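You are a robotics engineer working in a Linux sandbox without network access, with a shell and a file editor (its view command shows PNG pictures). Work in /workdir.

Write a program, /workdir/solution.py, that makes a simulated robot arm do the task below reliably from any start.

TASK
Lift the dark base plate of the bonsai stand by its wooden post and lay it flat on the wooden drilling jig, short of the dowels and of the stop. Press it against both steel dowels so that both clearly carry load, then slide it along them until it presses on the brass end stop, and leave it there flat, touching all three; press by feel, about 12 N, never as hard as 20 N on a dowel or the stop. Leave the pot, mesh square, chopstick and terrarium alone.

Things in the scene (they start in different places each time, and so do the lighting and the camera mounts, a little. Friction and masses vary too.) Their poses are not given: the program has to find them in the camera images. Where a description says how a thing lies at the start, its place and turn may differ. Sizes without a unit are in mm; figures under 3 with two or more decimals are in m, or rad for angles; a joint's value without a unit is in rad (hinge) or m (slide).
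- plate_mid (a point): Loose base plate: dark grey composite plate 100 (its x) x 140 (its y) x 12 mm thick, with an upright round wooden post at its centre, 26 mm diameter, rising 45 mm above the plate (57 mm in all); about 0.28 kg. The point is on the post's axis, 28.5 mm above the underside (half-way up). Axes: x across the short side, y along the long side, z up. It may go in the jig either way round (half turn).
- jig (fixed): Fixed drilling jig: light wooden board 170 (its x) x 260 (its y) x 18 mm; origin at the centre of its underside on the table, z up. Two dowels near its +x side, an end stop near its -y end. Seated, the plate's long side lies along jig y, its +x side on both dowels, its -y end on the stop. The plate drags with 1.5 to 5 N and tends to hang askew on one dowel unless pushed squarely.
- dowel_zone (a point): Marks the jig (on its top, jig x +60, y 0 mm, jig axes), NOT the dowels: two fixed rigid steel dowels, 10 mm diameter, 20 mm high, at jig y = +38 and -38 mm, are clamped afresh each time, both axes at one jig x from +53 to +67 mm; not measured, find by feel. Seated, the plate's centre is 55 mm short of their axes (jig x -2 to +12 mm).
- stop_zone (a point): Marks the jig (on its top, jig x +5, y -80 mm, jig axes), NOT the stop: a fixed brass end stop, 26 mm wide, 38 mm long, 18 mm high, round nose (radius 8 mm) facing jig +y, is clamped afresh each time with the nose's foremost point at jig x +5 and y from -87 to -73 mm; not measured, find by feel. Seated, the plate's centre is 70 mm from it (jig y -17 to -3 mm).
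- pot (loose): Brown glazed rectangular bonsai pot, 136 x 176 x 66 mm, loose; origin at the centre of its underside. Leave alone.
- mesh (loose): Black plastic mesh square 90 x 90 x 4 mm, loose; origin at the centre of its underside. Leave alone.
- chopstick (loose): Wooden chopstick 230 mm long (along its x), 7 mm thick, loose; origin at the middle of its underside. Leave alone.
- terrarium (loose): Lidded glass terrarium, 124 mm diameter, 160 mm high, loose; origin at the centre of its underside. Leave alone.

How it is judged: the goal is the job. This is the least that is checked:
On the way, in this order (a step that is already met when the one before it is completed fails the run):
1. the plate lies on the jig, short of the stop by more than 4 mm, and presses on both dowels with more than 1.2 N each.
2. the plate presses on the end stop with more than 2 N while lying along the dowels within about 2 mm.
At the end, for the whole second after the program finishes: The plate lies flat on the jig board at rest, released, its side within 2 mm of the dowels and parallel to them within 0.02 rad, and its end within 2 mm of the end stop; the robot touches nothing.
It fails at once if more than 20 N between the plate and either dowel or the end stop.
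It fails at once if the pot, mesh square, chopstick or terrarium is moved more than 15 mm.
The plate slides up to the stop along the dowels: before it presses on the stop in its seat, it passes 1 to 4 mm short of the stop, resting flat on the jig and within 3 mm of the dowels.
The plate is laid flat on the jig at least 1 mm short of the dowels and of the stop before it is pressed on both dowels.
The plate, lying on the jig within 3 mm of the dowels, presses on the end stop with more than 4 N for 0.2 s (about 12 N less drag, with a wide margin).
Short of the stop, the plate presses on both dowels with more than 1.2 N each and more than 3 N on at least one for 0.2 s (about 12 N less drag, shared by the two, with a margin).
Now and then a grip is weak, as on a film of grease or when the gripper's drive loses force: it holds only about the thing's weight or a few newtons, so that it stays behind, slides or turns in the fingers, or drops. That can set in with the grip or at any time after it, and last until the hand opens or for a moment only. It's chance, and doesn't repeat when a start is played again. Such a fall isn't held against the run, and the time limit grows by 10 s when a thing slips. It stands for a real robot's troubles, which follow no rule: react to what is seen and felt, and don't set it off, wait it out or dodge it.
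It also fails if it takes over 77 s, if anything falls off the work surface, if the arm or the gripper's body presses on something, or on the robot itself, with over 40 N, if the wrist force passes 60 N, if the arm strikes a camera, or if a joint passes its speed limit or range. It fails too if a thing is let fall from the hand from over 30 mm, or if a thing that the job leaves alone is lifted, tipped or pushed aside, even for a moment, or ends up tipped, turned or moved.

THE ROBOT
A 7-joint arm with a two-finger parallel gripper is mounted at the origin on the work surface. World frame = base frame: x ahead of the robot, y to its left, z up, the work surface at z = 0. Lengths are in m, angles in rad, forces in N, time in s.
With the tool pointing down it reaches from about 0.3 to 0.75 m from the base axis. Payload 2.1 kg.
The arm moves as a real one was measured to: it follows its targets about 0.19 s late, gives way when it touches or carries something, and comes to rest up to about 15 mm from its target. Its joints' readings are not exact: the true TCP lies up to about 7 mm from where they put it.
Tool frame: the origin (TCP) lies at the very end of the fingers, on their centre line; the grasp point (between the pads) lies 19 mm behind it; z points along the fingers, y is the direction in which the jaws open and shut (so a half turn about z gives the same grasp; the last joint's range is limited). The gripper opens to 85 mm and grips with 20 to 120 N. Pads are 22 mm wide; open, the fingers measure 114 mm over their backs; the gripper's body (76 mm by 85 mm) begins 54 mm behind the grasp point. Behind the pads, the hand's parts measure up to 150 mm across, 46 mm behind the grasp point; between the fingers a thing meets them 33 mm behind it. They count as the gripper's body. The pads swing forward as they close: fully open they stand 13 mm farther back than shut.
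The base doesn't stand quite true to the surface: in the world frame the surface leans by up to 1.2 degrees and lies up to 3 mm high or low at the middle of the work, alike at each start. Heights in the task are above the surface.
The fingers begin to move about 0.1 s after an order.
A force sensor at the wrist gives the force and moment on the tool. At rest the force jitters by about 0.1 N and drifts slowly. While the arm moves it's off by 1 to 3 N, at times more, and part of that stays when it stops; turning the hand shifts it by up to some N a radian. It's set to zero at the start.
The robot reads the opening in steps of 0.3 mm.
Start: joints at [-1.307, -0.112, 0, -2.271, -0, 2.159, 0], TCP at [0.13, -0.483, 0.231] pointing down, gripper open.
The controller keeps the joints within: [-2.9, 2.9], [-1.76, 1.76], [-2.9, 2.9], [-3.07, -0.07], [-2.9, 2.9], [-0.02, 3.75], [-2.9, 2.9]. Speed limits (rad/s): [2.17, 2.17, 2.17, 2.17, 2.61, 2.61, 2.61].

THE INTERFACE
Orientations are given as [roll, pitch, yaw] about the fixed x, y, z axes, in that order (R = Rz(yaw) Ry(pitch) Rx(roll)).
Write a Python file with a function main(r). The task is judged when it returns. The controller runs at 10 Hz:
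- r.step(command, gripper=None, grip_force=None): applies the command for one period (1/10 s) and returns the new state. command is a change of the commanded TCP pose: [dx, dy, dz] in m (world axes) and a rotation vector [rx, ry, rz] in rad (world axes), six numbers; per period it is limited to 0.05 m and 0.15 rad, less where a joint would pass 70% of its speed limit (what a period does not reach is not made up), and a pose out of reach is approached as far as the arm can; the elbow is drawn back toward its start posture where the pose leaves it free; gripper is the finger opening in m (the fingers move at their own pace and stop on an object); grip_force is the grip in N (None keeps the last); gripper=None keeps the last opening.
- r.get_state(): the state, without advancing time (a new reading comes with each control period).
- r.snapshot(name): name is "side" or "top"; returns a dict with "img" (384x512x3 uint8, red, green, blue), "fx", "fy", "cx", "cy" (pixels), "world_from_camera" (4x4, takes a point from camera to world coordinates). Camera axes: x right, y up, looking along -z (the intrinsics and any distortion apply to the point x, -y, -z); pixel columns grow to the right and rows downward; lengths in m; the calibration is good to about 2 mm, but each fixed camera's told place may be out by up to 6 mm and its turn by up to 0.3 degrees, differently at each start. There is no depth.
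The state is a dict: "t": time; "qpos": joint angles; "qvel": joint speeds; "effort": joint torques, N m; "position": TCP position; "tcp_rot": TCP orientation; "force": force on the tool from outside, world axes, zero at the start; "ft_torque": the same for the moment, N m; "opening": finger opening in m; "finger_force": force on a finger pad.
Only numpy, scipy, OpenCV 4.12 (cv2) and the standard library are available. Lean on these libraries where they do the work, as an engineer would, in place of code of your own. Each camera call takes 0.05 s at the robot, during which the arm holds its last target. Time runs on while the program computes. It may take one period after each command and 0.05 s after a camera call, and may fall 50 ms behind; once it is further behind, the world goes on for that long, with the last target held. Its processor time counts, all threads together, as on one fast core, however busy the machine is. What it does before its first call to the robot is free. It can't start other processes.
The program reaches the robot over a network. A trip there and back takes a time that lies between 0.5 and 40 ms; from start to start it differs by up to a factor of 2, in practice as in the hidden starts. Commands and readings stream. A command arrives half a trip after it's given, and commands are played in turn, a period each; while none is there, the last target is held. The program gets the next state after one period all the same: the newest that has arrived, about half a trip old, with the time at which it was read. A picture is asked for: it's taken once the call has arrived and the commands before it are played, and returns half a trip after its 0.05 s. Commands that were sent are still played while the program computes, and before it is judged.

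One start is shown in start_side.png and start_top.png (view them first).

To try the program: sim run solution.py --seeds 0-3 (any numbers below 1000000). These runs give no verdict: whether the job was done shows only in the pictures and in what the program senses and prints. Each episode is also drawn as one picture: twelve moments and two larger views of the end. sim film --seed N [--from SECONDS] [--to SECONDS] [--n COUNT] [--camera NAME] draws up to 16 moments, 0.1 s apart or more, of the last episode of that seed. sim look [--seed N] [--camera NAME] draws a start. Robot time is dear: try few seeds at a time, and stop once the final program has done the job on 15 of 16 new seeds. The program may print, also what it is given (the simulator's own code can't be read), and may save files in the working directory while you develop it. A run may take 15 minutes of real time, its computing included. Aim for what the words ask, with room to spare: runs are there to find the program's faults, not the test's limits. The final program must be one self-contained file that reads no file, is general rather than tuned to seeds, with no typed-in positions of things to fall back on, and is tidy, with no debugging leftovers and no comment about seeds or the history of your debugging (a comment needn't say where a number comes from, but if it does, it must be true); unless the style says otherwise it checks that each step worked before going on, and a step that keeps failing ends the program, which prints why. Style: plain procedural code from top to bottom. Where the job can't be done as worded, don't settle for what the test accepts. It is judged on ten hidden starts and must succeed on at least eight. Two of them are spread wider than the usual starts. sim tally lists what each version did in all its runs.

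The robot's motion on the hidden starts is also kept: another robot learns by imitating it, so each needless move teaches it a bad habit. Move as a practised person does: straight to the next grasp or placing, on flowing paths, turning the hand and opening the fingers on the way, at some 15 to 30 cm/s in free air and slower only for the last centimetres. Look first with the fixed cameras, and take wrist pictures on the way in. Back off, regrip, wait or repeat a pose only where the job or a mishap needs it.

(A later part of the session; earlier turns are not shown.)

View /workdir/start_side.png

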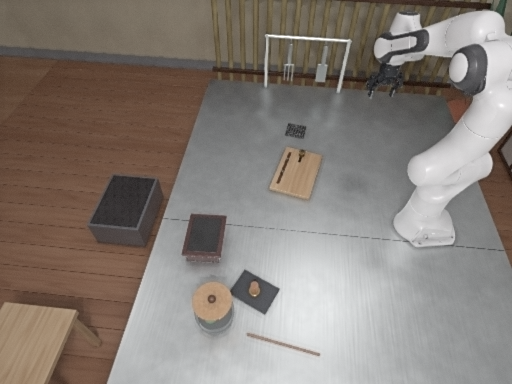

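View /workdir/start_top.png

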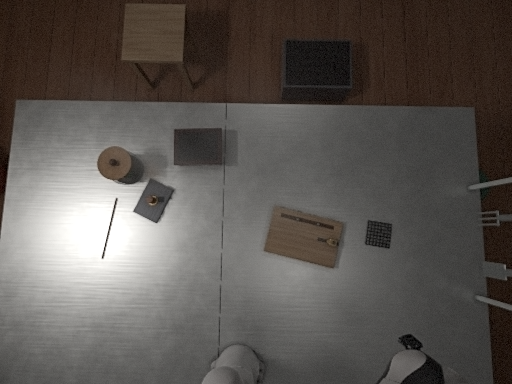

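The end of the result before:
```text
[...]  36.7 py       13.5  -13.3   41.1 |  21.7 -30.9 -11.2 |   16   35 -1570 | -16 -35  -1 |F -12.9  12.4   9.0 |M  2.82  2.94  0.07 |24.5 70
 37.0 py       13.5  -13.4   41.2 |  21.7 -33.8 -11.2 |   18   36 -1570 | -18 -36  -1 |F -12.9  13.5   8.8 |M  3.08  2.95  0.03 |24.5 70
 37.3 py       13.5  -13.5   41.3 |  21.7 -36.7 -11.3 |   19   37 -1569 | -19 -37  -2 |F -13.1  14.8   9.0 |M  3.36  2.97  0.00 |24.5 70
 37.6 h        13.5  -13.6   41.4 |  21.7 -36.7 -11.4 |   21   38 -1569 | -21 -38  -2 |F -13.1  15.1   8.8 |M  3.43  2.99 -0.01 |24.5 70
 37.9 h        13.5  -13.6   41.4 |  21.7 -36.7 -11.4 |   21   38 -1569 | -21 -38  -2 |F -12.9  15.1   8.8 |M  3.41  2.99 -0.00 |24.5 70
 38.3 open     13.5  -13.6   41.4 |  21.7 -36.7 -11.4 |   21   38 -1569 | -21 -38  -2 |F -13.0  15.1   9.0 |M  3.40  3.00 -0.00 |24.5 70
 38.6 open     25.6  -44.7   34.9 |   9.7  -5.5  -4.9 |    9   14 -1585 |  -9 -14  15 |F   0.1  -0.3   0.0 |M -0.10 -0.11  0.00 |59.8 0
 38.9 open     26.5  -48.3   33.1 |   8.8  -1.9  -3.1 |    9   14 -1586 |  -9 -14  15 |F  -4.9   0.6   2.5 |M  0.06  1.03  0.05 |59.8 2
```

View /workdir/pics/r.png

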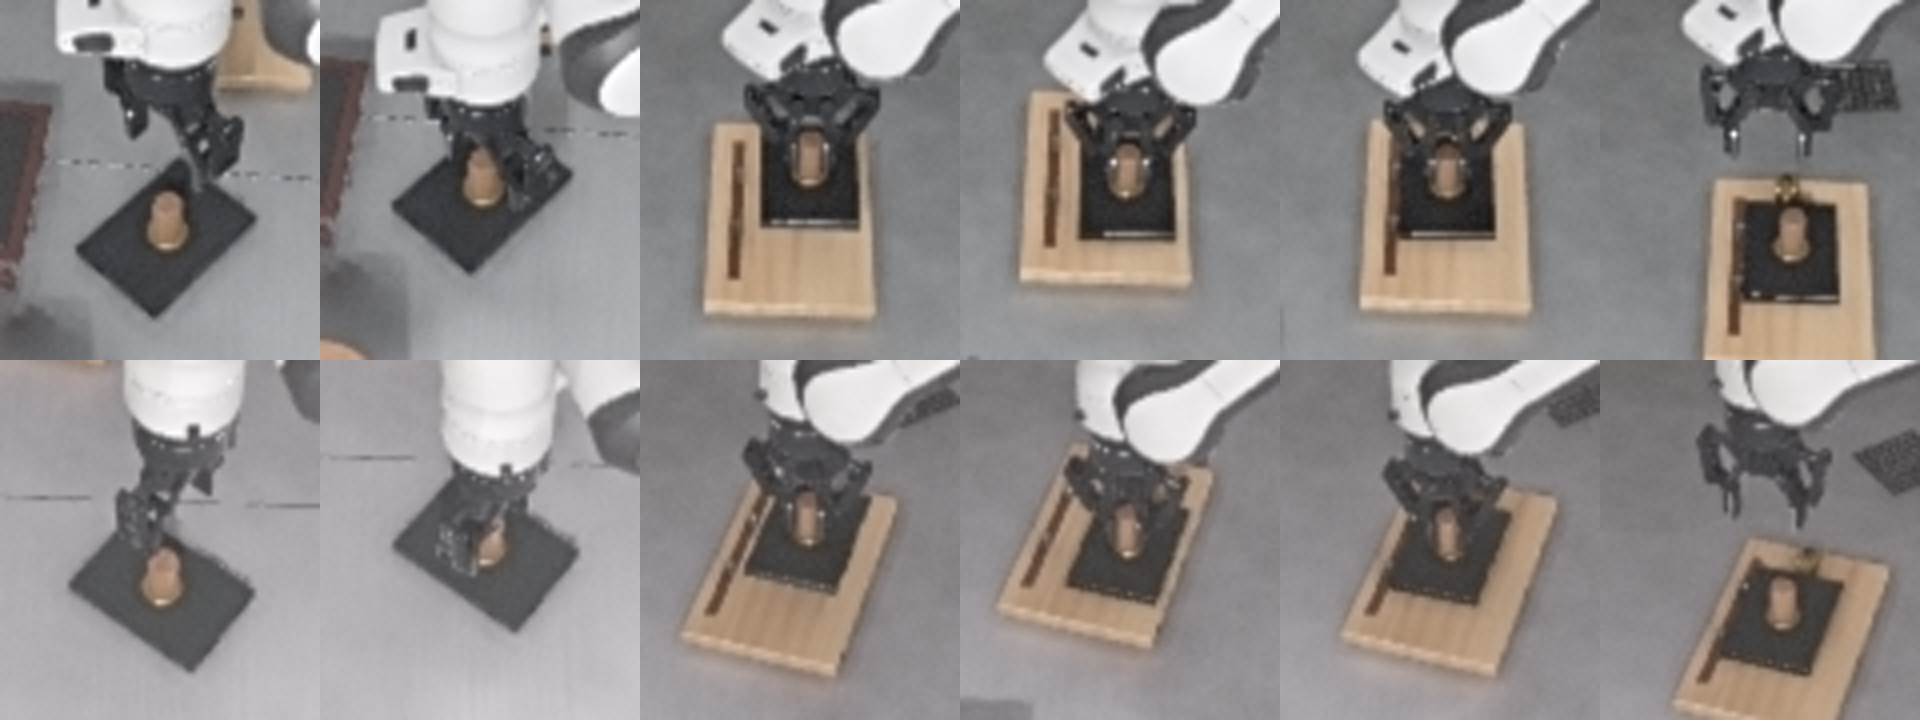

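```bash
cd /workdir; cat > solution.py <<'E'
"""Lay the base plate on the drilling jig and seat it by feel on the dowels and the end stop.

A pose is [x, y, z, tilt about x, tilt about y, yaw] in the world frame; the hand's
pose has zero tilt when it points straight down. A place is [x, y, yaw] on the jig.
"""
import cv2
import numpy as np
from scipy.interpolate import BSpline
from scipy.ndimage import gaussian_filter1d
from scipy.optimize import least_squares, linprog
from scipy.spatial.transform import Rotation

# The things (m, N).
PLATE = np.array([0.100, 0.140, 0.012])
BOARD = np.array([0.170, 0.260, 0.018])
PLATE_WEIGHT = 2.75
POST_TOP = 0.057
DOWEL_X, DOWEL_Y, DOWEL_HEIGHT = 0.060, 0.038, 0.020
STOP_X, STOP_Y = 0.005, -0.080
SEAT_X, SEAT_Y = (-0.002, 0.012), (-0.017, -0.003)  # where the seated plate's centre can be
JAR_RADIUS, LID_HEIGHT = 0.062, 0.145

# Looking: the grid of the plan views.
CELL = 0.005
MAP_X = np.arange(0.15, 0.95, CELL)
MAP_Y = np.arange(-0.65, 0.65, CELL)

# Moving.
PERIOD = 0.1
SPEED = 0.28
CREEP = 0.02
HAND_HALF = np.array([0.043, 0.075])  # the hand's outline along the tool's x and y
OPEN = 0.064
GRIP_FORCE = 80.0
GRIP_HEIGHT = 0.025  # fingertips above the plate's underside
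TRAVEL_HEIGHT = 0.20  # fingertips, above the terrarium
CARRY_HEIGHT = 0.095  # plate's underside, above the pot
LAY_AT = np.array([-0.018, 0.013])  # on the jig: 16 mm short of the nearest seat

# Feeling.
PRESS = 12.0  # push on the dowels, then on the stop
GUIDE = 8.0  # push on the dowels while sliding
BEAR = 6.5  # load on the board, the plate's weight included
SENSOR_HEIGHT = 0.25  # wrist sensor above the held plate's underside

ATTEMPTS = 6
LAST_START = 62.0


# ---------------------------------------------------------------- geometry

def wrap(angle, period=2 * np.pi):
    return (angle + period / 2) % period - period / 2


def spin(yaw):
    return Rotation.from_euler("z", yaw).as_matrix()


def attitude(pose):
    return Rotation.from_rotvec([pose[3], pose[4], 0]) * Rotation.from_euler("z", pose[5])


def place_of(pose, jig):
    x, y, _ = (pose[:3] - jig[:3]) @ spin(jig[5])
    return np.array([x, y, wrap(pose[5] - jig[5], np.pi)])


def moved(pose, offset):
    """The pose shifted along its own axes."""
    return np.r_[pose[:3] + attitude(pose).apply(offset), pose[3:]]


def at_height(pose, z):
    return np.r_[pose[:2], z, pose[3:]]


# ---------------------------------------------------------------- looking

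def take_picture(r, name, corrections):
    """A picture as two maps, brightness and woodiness, with its corrected camera pose."""
    shot = r.snapshot(name)
    img = shot["img"].astype(np.float32)
    return dict(shot, name=name, light=np.sqrt(img.sum(axis=2) + 30), wood=img[..., 0] - img[..., 2],
                pose=corrections.get(name, np.eye(4)) @ shot["world_from_camera"])


def sample(shot, key, points):
    """A map's values where a grid of world points appears."""
    q = ((points - shot["pose"][:3, 3]) @ shot["pose"][:3, :3]).astype(np.float32)
    u = float(shot["cx"]) - float(shot["fx"]) * q[..., 0] / q[..., 2]
    v = float(shot["cy"]) + float(shot["fy"]) * q[..., 1] / q[..., 2]
    return cv2.remap(shot[key], u, v, cv2.INTER_LINEAR, borderMode=cv2.BORDER_REPLICATE)


def plan_views(shots, z):
    """Log brightness and relative woodiness of the plane at height z, averaged over the cameras."""
    x, y = np.meshgrid(MAP_X, MAP_Y, indexing="ij")
    grid = np.dstack([x, y, np.full_like(x, z)])
    light = np.array([sample(shot, "light", grid) for shot in shots]) ** 2
    wood = np.array([sample(shot, "wood", grid) for shot in shots]) / light
    return np.log(light).mean(axis=0), np.clip(wood, -0.05, 0.15).mean(axis=0)


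def kernel_grid(radius, yaw=0.0):
    steps = np.arange(-round(radius / CELL), round(radius / CELL) + 1) * CELL
    return np.dstack(np.meshgrid(steps, steps, indexing="ij")) @ spin(yaw)[:2, :2]


def contrast(view, inner, outer):
    return cv2.filter2D(view, -1, (inner / inner.sum() - outer / outer.sum()).astype(np.float32))


def disc_contrast(view, radius, ring):
    distance = np.linalg.norm(kernel_grid(ring[1]), axis=2)
    return contrast(view, distance < radius, (distance > ring[0]) & (distance < ring[1]))


def best_rectangle(view, size, weight=1.0, band=0.015):
    """The flat pose at which a rectangle stands out most from its surroundings."""
    yaws = np.arange(0, np.pi, np.pi / 30)
    scores = []
    for yaw in yaws:
        grid = kernel_grid(np.hypot(*size[:2]) / 2 + 1.5 * band, yaw)
        outside = np.max(abs(grid) - size[:2] / 2, axis=2)
        inner, outer = (np.clip((band / 2 - abs(outside + side * band / 2)) / CELL + 0.5, 0, 1) for side in (1, -1))
        scores.append(contrast(view, inner, outer) * weight)
    k, i, j = np.unravel_index(np.argmax(scores), np.shape(scores))
    return np.array([MAP_X[i], MAP_Y[j], 0, 0, 0, yaws[k]])


def fit_outline(shot, key, sign, size, pose, reach):
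    """Fit a slab's x, y and yaw to its outline; also the share of the outline that agrees.

    The map `key` times `sign` rises outward across the outline.
    """
    points, normals = [], []
    for normal in np.array([[1, 0, 0], [-1, 0, 0], [0, 1, 0], [0, -1, 0]]):
        along = abs(normal[[1, 0, 2]])
        half = along @ size / 2 - 0.008
        for s in np.linspace(-half, half, int(half / 0.002)):
            points.append(normal * size / 2 + s * along)
            normals.append(normal)
    points, normals = np.array(points), np.array(normals)
    # A face turned to the camera ends at its lower edge, any other at its upper edge.
    eye = attitude(pose).inv().apply(shot["pose"][:3, 3] - pose[:3])
    points[:, 2] = np.where(np.sum(normals * (eye - points), axis=1) > 0, 0, size[2])

    for span in (reach, 0.006):
        turn = attitude(pose).as_matrix()
        outline, outward = points @ turn.T, normals @ turn.T
        steps = np.arange(-span - 0.005, span + 0.0051, 0.0005)
        profiles = sample(shot, key, pose[:3] + outline[:, None] + steps[:, None] * outward[:, None])
        rise = gaussian_filter1d(sign * profiles, 3, axis=1, order=1)[:, 10:-10]
        peak, strength = rise.argmax(axis=1), rise.max(axis=1)
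        seen = (peak > 0) & (peak < rise.shape[1] - 1) & (strength > 0.3 * np.percentile(strength, 70))
        gaps = steps[10:-10][peak][seen]
        effect = np.c_[outward[:, :2], np.cross(outline, outward)[:, 2]][seen]
        if np.linalg.matrix_rank(np.r_[effect, np.zeros((1, 3))]) < 3:
            return pose, 0.0
        fit = least_squares(lambda q: effect @ q - gaps, np.zeros(3), jac=lambda q: effect.copy(),
                            loss="cauchy", f_scale=0.001, x_scale=[0.01, 0.01, 0.15])
        pose = pose + np.r_[fit.x[:2], 0, 0, 0, fit.x[2]]
    return pose, np.sum(abs(fit.fun) < 0.002) / len(points)


def find_jig(shots):
    """The jig's pose, and a correction for each camera that makes them agree on it."""
    rough = best_rectangle(plan_views(shots, BOARD[2] / 2)[1], BOARD)
    fits = [fit_outline(shot, "wood", -1, BOARD, rough, 0.018) for shot in shots]
    if min(share for _, share in fits) < 0.3:
        return None, {}
    jig = np.mean([pose for pose, _ in fits], axis=0)
    corrections = {}
    for shot, (pose, _) in zip(shots, fits):
        correction = np.eye(4)
        correction[:3, :3] = spin(jig[5] - pose[5])
        correction[:3, 3] = jig[:3] - correction[:3, :3] @ pose[:3]
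        corrections[shot["name"]] = correction
        shot["pose"] = correction @ shot["pose"]
    # The dowels stand in a dark strip, which marks the jig's +x side.
    x, y = np.meshgrid(DOWEL_X + np.linspace(-0.012, 0.012, 9), np.linspace(-0.09, 0.09, 30))
    strip = np.dstack([x, y, np.full_like(x, BOARD[2])])
    light = [sum(sample(shot, "light", jig[:3] + strip @ spin(yaw).T).mean() for shot in shots)
             for yaw in (jig[5], jig[5] + np.pi)]
    jig[5] = wrap(jig[5] + np.pi * np.argmin(light))
    return jig, corrections


def find_terrarium(shots):
    """Where the terrarium's cork lid is."""
    score = disc_contrast(plan_views(shots, LID_HEIGHT)[1], JAR_RADIUS - 0.005, (0.07, 0.09))
    i, j = np.unravel_index(np.argmax(score), score.shape)
    return np.array([MAP_X[i], MAP_Y[j], 0])


def resting_pose(plate, jig):
    """The plate's height and tilt where it lies: as low as table, board, dowels and stop allow."""
    x, y = np.meshgrid(np.linspace(-0.5, 0.5, 21) * PLATE[0], np.linspace(-0.5, 0.5, 29) * PLATE[1])
    under = np.c_[x.ravel(), y.ravel(), np.zeros(x.size)] @ spin(plate[5]).T
    on_jig = ((under + plate[:3] - jig[:3]) @ spin(jig[5]))[:, :2]
    ground = BOARD[2] * np.all(abs(on_jig) < BOARD[:2] / 2, axis=1)
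    for top in ([DOWEL_X + 0.009, DOWEL_Y], [DOWEL_X + 0.009, -DOWEL_Y], [STOP_X, STOP_Y - 0.02]):
        ground[np.linalg.norm(on_jig - top, axis=1) < 0.004] = BOARD[2] + DOWEL_HEIGHT
    if np.ptp(ground) == 0:
        return np.r_[plate[:2], ground[0], 0, 0, plate[5]]
    plane = linprog([1, 0, 0], A_ub=-np.c_[np.ones(len(under)), under[:, 1], -under[:, 0]], b_ub=-ground,
                    bounds=[(0, None), (-0.5, 0.5), (-0.5, 0.5)]).x
    return np.r_[plate[:2], plane, plate[5]]


def fit_plate(shots, plate, jig):
    """The lying plate's pose from a rough one, or None if too little of its outline shows there."""
    for reach in (0.016, 0.008):
        plate = resting_pose(plate, jig)
        poses, shares = zip(*(fit_outline(shot, "light", 1, PLATE, plate, reach) for shot in shots))
        if max(shares) < 0.4:
            return None
        plate = np.average(poses, axis=0, weights=np.array(shares) ** 4)
    return plate


def find_plate(shots, jig):
    """Search for a dark rectangle with wood at its centre."""
    post = disc_contrast(plan_views(shots, 0.025)[1], 0.018, (0.03, 0.045))
    rough = best_rectangle(-plan_views(shots, PLATE[2])[0], PLATE, np.clip(post, 0, 0.1))
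    return fit_plate(shots, rough, jig)


# ---------------------------------------------------------------- moving

def read_pose(state, near_yaw):
    up = -Rotation.from_euler("xyz", state["tcp_rot"]).as_matrix()[:, 2]
    return np.r_[state["position"], -up[1], up[0], near_yaw + wrap(state["tcp_rot"][2] - near_yaw)]


def send(r, arm, command, gripper=None):
    """Command a pose for one period and take the new readings."""
    turn = (attitude(command) * attitude(arm["command"]).inv()).as_rotvec()
    state = r.step(np.r_[command[:3] - arm["command"][:3], turn], gripper, GRIP_FORCE)
    pose = read_pose(state, command[5])
    arm.update(state=state, command=command, velocity=(pose - arm["pose"]) / PERIOD, pose=pose)
    arm["wrenches"].append(np.r_[state["force"], state["ft_torque"]])


def restart_tracking(arm):
    arm["goals"] = [arm["pose"]] * 2


def track(r, arm, goal, gripper=None):
    """Step toward a goal. The arm runs two periods late; what it misses beyond that is integrated."""
    send(r, arm, arm["command"] + goal - arm["goals"][-1] + arm["miss"] * 0.25, gripper)
    arm["miss"] = arm["goals"][-2] - arm["pose"]
    arm["goals"] = [arm["goals"][-1], goal]


def path(corners, end_speed=0.015, braking=0.18):
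    """Poses, one per period, along the polygon through `corners` with its corners rounded."""
    n = len(corners)
    degree = min(2, n - 1)
    knots = np.r_[[0] * degree, np.linspace(0, 1, n - degree + 1), [1] * degree]
    poses = BSpline(knots, np.array(corners), degree)(np.linspace(0, 1, 400))
    steps = np.diff(poses, axis=0)
    lengths = np.maximum(np.linalg.norm(steps[:, :3], axis=1), 0.3 * np.linalg.norm(steps[:, 3:], axis=1)) + 1e-9
    done = np.cumsum(lengths) - lengths / 2
    speeds = np.minimum(np.sqrt(done), np.sqrt(end_speed ** 2 + 2 * braking * (lengths.sum() - done)))
    times = np.r_[0, np.cumsum(lengths / np.minimum(speeds, SPEED))]
    ticks = np.linspace(0, times[-1], int(times[-1] / PERIOD) + 2)[1:]
    return np.array([np.interp(ticks, times, column) for column in poses.T]).T


def crossing(start, end, lead):
    """Corners from above one spot to above another: clear of the base, the turn made on the way."""
    distance = np.linalg.norm(end[:2] - start[:2])
    share = min(lead / max(distance, 1e-6), 0.3)
    leave, middle, arrive = (start + (end - start) * s for s in (share, 0.5, 1 - share))
    leave[3:], arrive[3:] = start[3:], end[3:]
    middle[:2] *= max(1, 0.38 / np.linalg.norm(middle[:2]))
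    return [start, leave, middle, arrive, end]


def wrist_angle(pose):
    """Roughly the last joint's angle for a pose of the hand."""
    return np.arctan2(pose[1], pose[0]) - pose[5]


def choose_grasp(hand, plate, jig, jar):
    """The hand's pose on the post, and the turn that then squares the plate to the jig.

    The jaws close across the plate's short side unless the terrarium is in the way.
    """
    options = []
    turn = wrap(jig[5] - plate[5], np.pi)
    for skew in np.arange(-4, 4) * np.pi / 8:
        for half_turns in range(-3, 4):
            grasp = moved(plate, [0, 0, GRIP_HEIGHT])
            grasp[5] = wrap(plate[5] + np.pi / 2, np.pi) + skew + half_turns * np.pi
            beyond = abs((jar - grasp[:3]) @ spin(grasp[5]))[:2] - HAND_HALF
            room = np.linalg.norm(np.maximum(beyond, 0)) - JAR_RADIUS
            if max(abs(wrist_angle(grasp)), abs(wrist_angle(np.r_[jig[:5], grasp[5] + turn]))) < 2.6:
                options.append((abs(grasp[5] - hand[5]) + 10 * abs(skew) + 2000 * max(0.02 - room, 0), grasp))
    return min(options, key=lambda option: option[0])[1], turn


def grip_fault(arm):
    """What is wrong with the grip on the post, if anything."""
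    if abs(arm["state"]["opening"] - arm["grip_opening"]) > 0.0015:
        return "the post slipped in the fingers"
    if arm["state"]["finger_force"] < GRIP_FORCE / 3:
        return "the grip lost its force"
    return None


def let_go(r, arm):
    """Take the load off the soft arm so that it does not spring, then open the fingers."""
    loaded, relaxed = arm["command"], arm["pose"]
    for share in (0.2, 0.45, 0.7, 0.9, 0.95):
        send(r, arm, loaded + share * (relaxed - loaded))
    for _ in range(10):
        send(r, arm, arm["command"], OPEN)
        if arm["state"]["opening"] > 0.045:
            break
    arm["miss"] = np.zeros(6)
    restart_tracking(arm)


def rise(r, arm, z):
    """Go straight up to a height with the fingers open."""
    start = arm["goals"][-1]
    for goal in path([start, at_height(start, max(z, start[2]))], braking=0.5):
        track(r, arm, goal, OPEN)


# ---------------------------------------------------------------- the steps; each returns a fault or None

def grip_post(r, arm, grasp):
    start = arm["goals"][-1]
    offset = (grasp[:3] - start[:3]) @ spin(start[5])
    if abs(offset[0]) < 0.05 and abs(offset[1]) < 0.012 and abs(offset[2]) < POST_TOP - GRIP_HEIGHT:
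        corners = [start, grasp]  # the post is already in line with the open jaws
    else:
        far = np.linalg.norm(offset[:2]) > 0.15
        height = TRAVEL_HEIGHT if far else grasp[2] + 0.08
        corners = crossing(at_height(start, max(start[2], height)), at_height(grasp, height), 0.15)
        corners = [start] + corners + [moved(grasp, [0, 0, 0.04]), grasp]
    for goal in path(corners):
        track(r, arm, goal, OPEN)
        if np.linalg.norm(arm["wrenches"][-1][:3] - np.median(arm["wrenches"][-10:], axis=0)[:3]) > 10:
            return "the hand met something on its way to the post"
    for _ in range(8):
        track(r, arm, grasp)
        if np.linalg.norm(arm["pose"][:3] - grasp[:3]) < 0.004:
            break
    track(r, arm, grasp, 0.0)
    track(r, arm, grasp)
    arm["zero"] = np.mean(arm["wrenches"][-3:], axis=0) - [0, 0, PLATE_WEIGHT, 0, 0, 0]
    for _ in range(12):
        before = arm["state"]["opening"]
        send(r, arm, arm["command"])
        if arm["state"]["opening"] < 0.04 and abs(arm["state"]["opening"] - before) < 0.0005:
            break
    arm["grip_opening"], arm["miss"] = arm["state"]["opening"], np.zeros(6)
    restart_tracking(arm)
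    if not 0.023 < arm["grip_opening"] < 0.029:
        return "the fingers did not close squarely on the post"
    return grip_fault(arm)


def lay_on_jig(r, arm, plate, jig, turn):
    """Carry the plate over and lower it, short of dowels and stop, until the board is felt."""
    start = arm["goals"][-1]
    held = start[2] - plate[2]
    laid = np.r_[moved(jig, np.r_[LAY_AT, BOARD[2] + held])[:5], start[5] + turn]
    corners = crossing(at_height(start, CARRY_HEIGHT + held), at_height(laid, CARRY_HEIGHT + held), 0.09)
    corners = [start, at_height(start, start[2] + 0.02)] + corners
    goals = path(corners + [at_height(laid, laid[2] + 0.025), at_height(laid, laid[2] + 0.006)], CREEP)
    creep = [at_height(laid, laid[2] + z) for z in np.arange(0.004, -0.025, -CREEP * PERIOD)]
    for goal in list(goals) + creep:
        track(r, arm, goal)
        if arm["state"]["opening"] < 0.02:
            return "the plate slipped out of the fingers"
        zero = np.median(arm["wrenches"][-8:-2], axis=0)
        above = arm["pose"][2] - laid[2]
        lowering = np.linalg.norm(goal[:2] - laid[:2]) < 0.02 and goal[2] < arm["goals"][0][2]
        if lowering and arm["wrenches"][-1][2] - zero[2] > (2.0 if above < 0.012 else 3.5):
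            arm["zero"] = zero
            return "the plate came down too soon, so it has shifted in the fingers" if above > 0.008 else grip_fault(arm)
    return "the board was not felt under the plate"


def felt(arm, jig):
    """Force and moment on the plate about the middle of its underside, in jig axes."""
    force, moment = (arm["wrenches"][-1] - arm["zero"]).reshape(2, 3)
    lever = attitude(arm["pose"]).apply([0, 0, -SENSOR_HEIGHT])
    return force @ spin(jig[5]), (moment - np.cross(lever, force)) @ spin(jig[5])


def press(r, arm, jig, on_dowels, on_stop, speeds, level, turn):
    """One period of force control toward dowels, stop and board, the hand's tilt held at `level`."""
    force, _ = felt(arm, jig)
    limits = np.r_[speeds, CREEP] * PERIOD
    shift = np.clip(0.0005 * (force - [-on_dowels, on_stop, BEAR]), -limits, limits)
    tilt = 0.45 * (level - arm["pose"][3:5])
    send(r, arm, arm["command"] + np.r_[spin(jig[5]) @ shift, tilt, np.clip(turn, -0.015, 0.015)])


def held_place(arm, jig, hold):
    return place_of(arm["pose"] + hold, jig)


def imbalance(force, moment, y):
    """Moment on the plate about the point midway between the dowels; zero when they share the load."""
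    return moment[2] - y * force[0] - 0.025 * force[1]


def press_on_dowels(r, arm, jig, hold, level):
    """Push the plate across to the dowels, turning it until both carry the load."""
    good = 0
    for _ in range(90):
        force, moment = felt(arm, jig)
        x, y, yaw = held_place(arm, jig, hold)
        uneven = imbalance(force, moment, y)
        touching = -force[0] > 5.5 and x > SEAT_X[0] - 0.012
        if not touching and force[2] > 3:
            # Give way to the board's tipping moment so that the plate lies flat.
            level += (spin(jig[5]) @ np.clip(0.006 * moment, -0.002, 0.002))[:2]
        press(r, arm, jig, PRESS, 0, [0.025, 0], level, 0.025 * uneven if touching else -0.25 * yaw)
        if grip_fault(arm):
            return grip_fault(arm)
        if x > SEAT_X[1] + 0.010:
            return "no dowels were felt where they should be"
        still = np.linalg.norm(arm["velocity"][:2]) < 0.004
        good = good + 1 if touching and still and -force[0] > PRESS - 1.5 and abs(uneven) < 0.15 else 0
        if good >= 4:
            return None
    return "the plate would not bear evenly on both dowels"


def slide_to_stop(r, arm, jig, hold, level):
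    """Slide the plate along the dowels until it presses on the stop."""
    good, drags = 0, []
    for _ in range(90):
        force, moment = felt(arm, jig)
        _, y, yaw = held_place(arm, jig, hold)
        speed = -(arm["velocity"][:3] @ spin(jig[5]))[1]
        if speed > 0.007:
            drags.append(force[1])
        drag = np.median(drags) if drags else 4.0
        push = np.clip(drag + 7, PRESS, PRESS + 2.5)
        if force[1] < drag + 2 or not drags and good == 0 and _ == 0:
            square = yaw
        sliding = force[1] < drag + 2
        turn = 0.025 * imbalance(force, moment, y) if sliding else 0.3 * (square - yaw)
        press(r, arm, jig, GUIDE, push, [CREEP, 0.015 if drags and sliding else 0.025], level, turn)
        if grip_fault(arm):
            return grip_fault(arm)
        if y < SEAT_Y[0] - 0.008:
            return "no stop was felt where it should be"
        good = good + 1 if abs(speed) < 0.003 and force[1] > push - 1.5 and -force[0] > GUIDE - 3 else 0
        if good >= 4:
            return None if y < SEAT_Y[1] + 0.008 else "the plate jammed short of the stop"
    return "the plate would not press on the stop"


def lies_ready(plate, jig, progress):
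    """Whether the plate lies flat on the board where pressing and sliding can go on from."""
    x, y, yaw = place_of(plate, jig)
    most_x = SEAT_X[1] + 0.005 if "laid" in progress else SEAT_X[0] - 0.004
    least_y = SEAT_Y[0] - 0.005 if "pressed" in progress else SEAT_Y[1] + 0.007
    return (abs(plate[2] - BOARD[2]) < 0.001 and abs(yaw) < 0.2
            and -0.04 < x < most_x and least_y < y < DOWEL_Y - 0.012)


def expected_plate(arm, jig):
    return np.r_[arm["pose"][:5], jig[5]]


def do_job(r, arm, plate, jig, jar, corrections, progress):
    """One attempt from the plate lying at `plate` to its being seated and released."""
    grasp, turn = choose_grasp(arm["pose"], plate, jig, jar)
    ready = lies_ready(plate, jig, progress)
    if ready and np.linalg.norm(arm["pose"][:3] - grasp[:3]) < 0.06:
        grasp[5] = arm["pose"][5]  # the post is round: no need to turn the hand for a regrip
    fault = grip_post(r, arm, grasp)
    if not fault and not ready:
        progress.clear()
        fault = lay_on_jig(r, arm, plate, jig, turn)
    if fault:
        return fault

    plate = fit_plate([take_picture(r, "side", corrections)], expected_plate(arm, jig), jig)
    if plate is None or not lies_ready(plate, jig, progress):
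        return "the plate is not seen lying short of the dowels and the stop"
    progress.add("laid")
    hold = plate - arm["pose"]
    level = np.zeros(2)

    fault = press_on_dowels(r, arm, jig, hold, level)
    if fault:
        return fault
    progress.add("pressed")
    fault = slide_to_stop(r, arm, jig, hold, level)
    if fault:
        return fault

    seat = fit_plate([take_picture(r, "side", corrections)], arm["pose"] + hold, jig)
    let_go(r, arm)
    rise(r, arm, BOARD[2] + 0.12)
    plate = fit_plate([take_picture(r, "side", corrections)], arm["pose"] * [1, 1, 0, 0, 0, 0] + np.r_[0, 0, 0, 0, 0, jig[5]], jig)
    print("hold", hold, "seat", place_of(seat, jig), "end", place_of(plate, jig))
    return None


def main(r):
    shots = [take_picture(r, name, {}) for name in ("top", "side")]
    jig, corrections = find_jig(shots)
    plate = None if jig is None else find_plate(shots, jig)
    if plate is None:
        print("Stopped: the jig or the plate was not found in the pictures.")
        return
    jar = find_terrarium(shots)

    state = r.get_state()
    home = read_pose(state, 0.0)
    arm = dict(state=state, pose=home, command=home, goals=[home, home], miss=np.zeros(6), wrenches=[])
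    print(do_job(r, arm, plate, jig, jar, corrections, set()))
E
cat > tp2.py <<'E'
import pickle,time
from solution import *
np.set_printoptions(precision=0,suppress=True,linewidth=200)
class R:
    def snapshot(s,n): return d[n]
cv2.setNumThreads(1)
for s in range(24):
    d=pickle.load(open('data/s%d.pkl'%s,'rb'));t=time.process_time()
    sh=[take_picture(R(),n,{}) for n in('top','side')]
    jig,c=find_jig(sh);p=find_plate(sh,jig);jar=find_terrarium(sh);t1=time.process_time()
    p2=find_plate(sh[1:],jig)
    g,tu=choose_grasp(np.array([0,0,0,0,0,-1.307]),p,jig,jar)
    print(s,'%.2f'%(t1-t),jig[[0,1,5]]*1e3,p*1e3,(p2-p)[[0,1,5]]*1e3,jar[:2]*1e3,'%.0f'%(np.linalg.norm(jar-p[:3])*1e3),'%.2f %.2f skew %.2f'%(g[5],tu,wrap(g[5]-p[5]-np.pi/2,np.pi)))
E
python3 tp2.py
```

```text
0 0.19 [ 543. -241. -296.] [ 650.  260.    0.    0.    0. 1964.] [-3. -0. 10.] [685. 425.] 169 0.39 0.88 skew -0.00
1 0.19 [ 594. -103.  270.] [483. 135.   0.   0.   0. 648.] [0. 2. 0.] [700. 405.] 346 -0.92 -0.38 skew 0.00
2 0.19 [ 599. -168. -247.] [ 537.  314.    0.    0.    0. 3025.] [-1. -2. -2.] [715. 415.] 205 -1.69 -0.13 skew 0.00
3 0.20 [ 524. -166.   47.] [ 562.  143.    0.    0.    0. 2481.] [ -1.   1. -10.] [665. 425.] 300 -2.23 0.71 skew 0.00
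4 0.20 [ 609. -239. -257.] [500. 169.   0.   0.   0. 939.] [-1.  1.  3.] [725. 435.] 349 -0.63 -1.20 skew -0.00
5 0.19 [ 524.  -53. -129.] [ 464.  174.    0.    0.    0. 1539.] [ 1. -0.  7.] [670. 405.] 310 -0.03 1.47 skew 0.00
6 0.19 [597. -96. -78.] [ 556.  226.    0.    0.    0. 2174.] [-0.  1. -2.] [665. 400.] 205 0.60 0.89 skew 0.00
7 0.19 [ 584. -211. -162.] [ 406.  142.    0.    0.    0. 2411.] [ 0.  2. -4.] [680. 340.] 338 0.84 0.57 skew 0.00
8 0.19 [611. -56. 171.] [531. 253.   0.   0.   0. 339.] [-0.  1.  0.] [715. 355.] 210 -1.23 -0.17 skew 0.00
9 0.20 [ 650. -130.  171.] [495. 314.   0.   0.   0. 920.] [0. 1. 0.] [655. 410.] 187 -0.65 -0.75 skew -0.00
10 0.20 [ 508. -287. -212.] [ 559.  319.    0.    0.    0. 2343.] [-0. -1. -1.] [695. 415.] 167 0.77 0.59 skew 0.00
11 0.19 [ 378. -242. -281.] [ 460.  275.    0.    0.    0. 1923.] [-1.  0.  3.] [735. 370.] 291 0.35 0.94 skew 0.00
12 0.19 [ 456. -184. -188.] [ 384.  204.    0.    0.    0. 2697.] [ 1.  3. -1.] [725. 445.] 417 -2.02 0.26 skew 0.00
13 0.20 [ 582. -130. -143.] [ 429.   97.    0.    0.    0. 2591.] [0. 2. 3.] [710. 440.] 444 -2.12 0.41 skew 0.00
14 0.19 [ 466. -263.  219.] [ 450.  310.    0.    0.    0. 1669.] [-1. -1.  5.] [645. 385.] 209 0.10 -1.45 skew 0.00
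15 0.20 [ 519. -141. -273.] [ 447.  146.    0.    0.    0. 2474.] [-1.  1. -5.] [640. 420.] 335 -2.24 0.39 skew 0.00
16 0.19 [ 488. -290.  -92.] [ 573.  332.    0.    0.    0. 1432.] [-2. -0. -3.] [740. 370.] 171 -0.14 -1.52 skew 0.00
17 0.20 [ 573. -207.  -78.] [ 413.  292.    0.    0.    0. 2555.] [-1.  1. -0.] [700. 375.] 298 0.98 0.51 skew 0.00
18 0.20 [ 394. -205. -252.] [481. 307.   0.   0.   0. 369.] [ 1. -1.  1.] [660. 385.] 195 -1.20 -0.62 skew 0.00
19 0.19 [ 529. -105. -262.] [ 594.  304.    0.    0.    0. 2918.] [-0.  1. -1.] [730. 435.] 188 -1.79 -0.04 skew 0.00
20 0.19 [ 512. -247.   12.] [ 418.  212.    0.    0.    0. 2087.] [-0. -0. -1.] [690. 355.] 307 0.52 1.07 skew 0.00
21 0.19 [ 554. -174. -248.] [604. 124.   0.   0.   0. 223.] [ 0.  0. -1.] [650. 405.] 285 -1.35 -0.47 skew 0.00
22 0.19 [ 610. -162.   90.] [523. 223.   0.   0.   0. 578.] [-2.  1.  3.] [715. 385.] 251 -0.99 -0.49 skew 0.00
23 0.19 [ 573. -242. -234.] [ 467.  256.    0.    0.    0. 2793.] [ 0. -0. -1.] [705. 375.] 266 -1.92 0.11 skew 0.00
```

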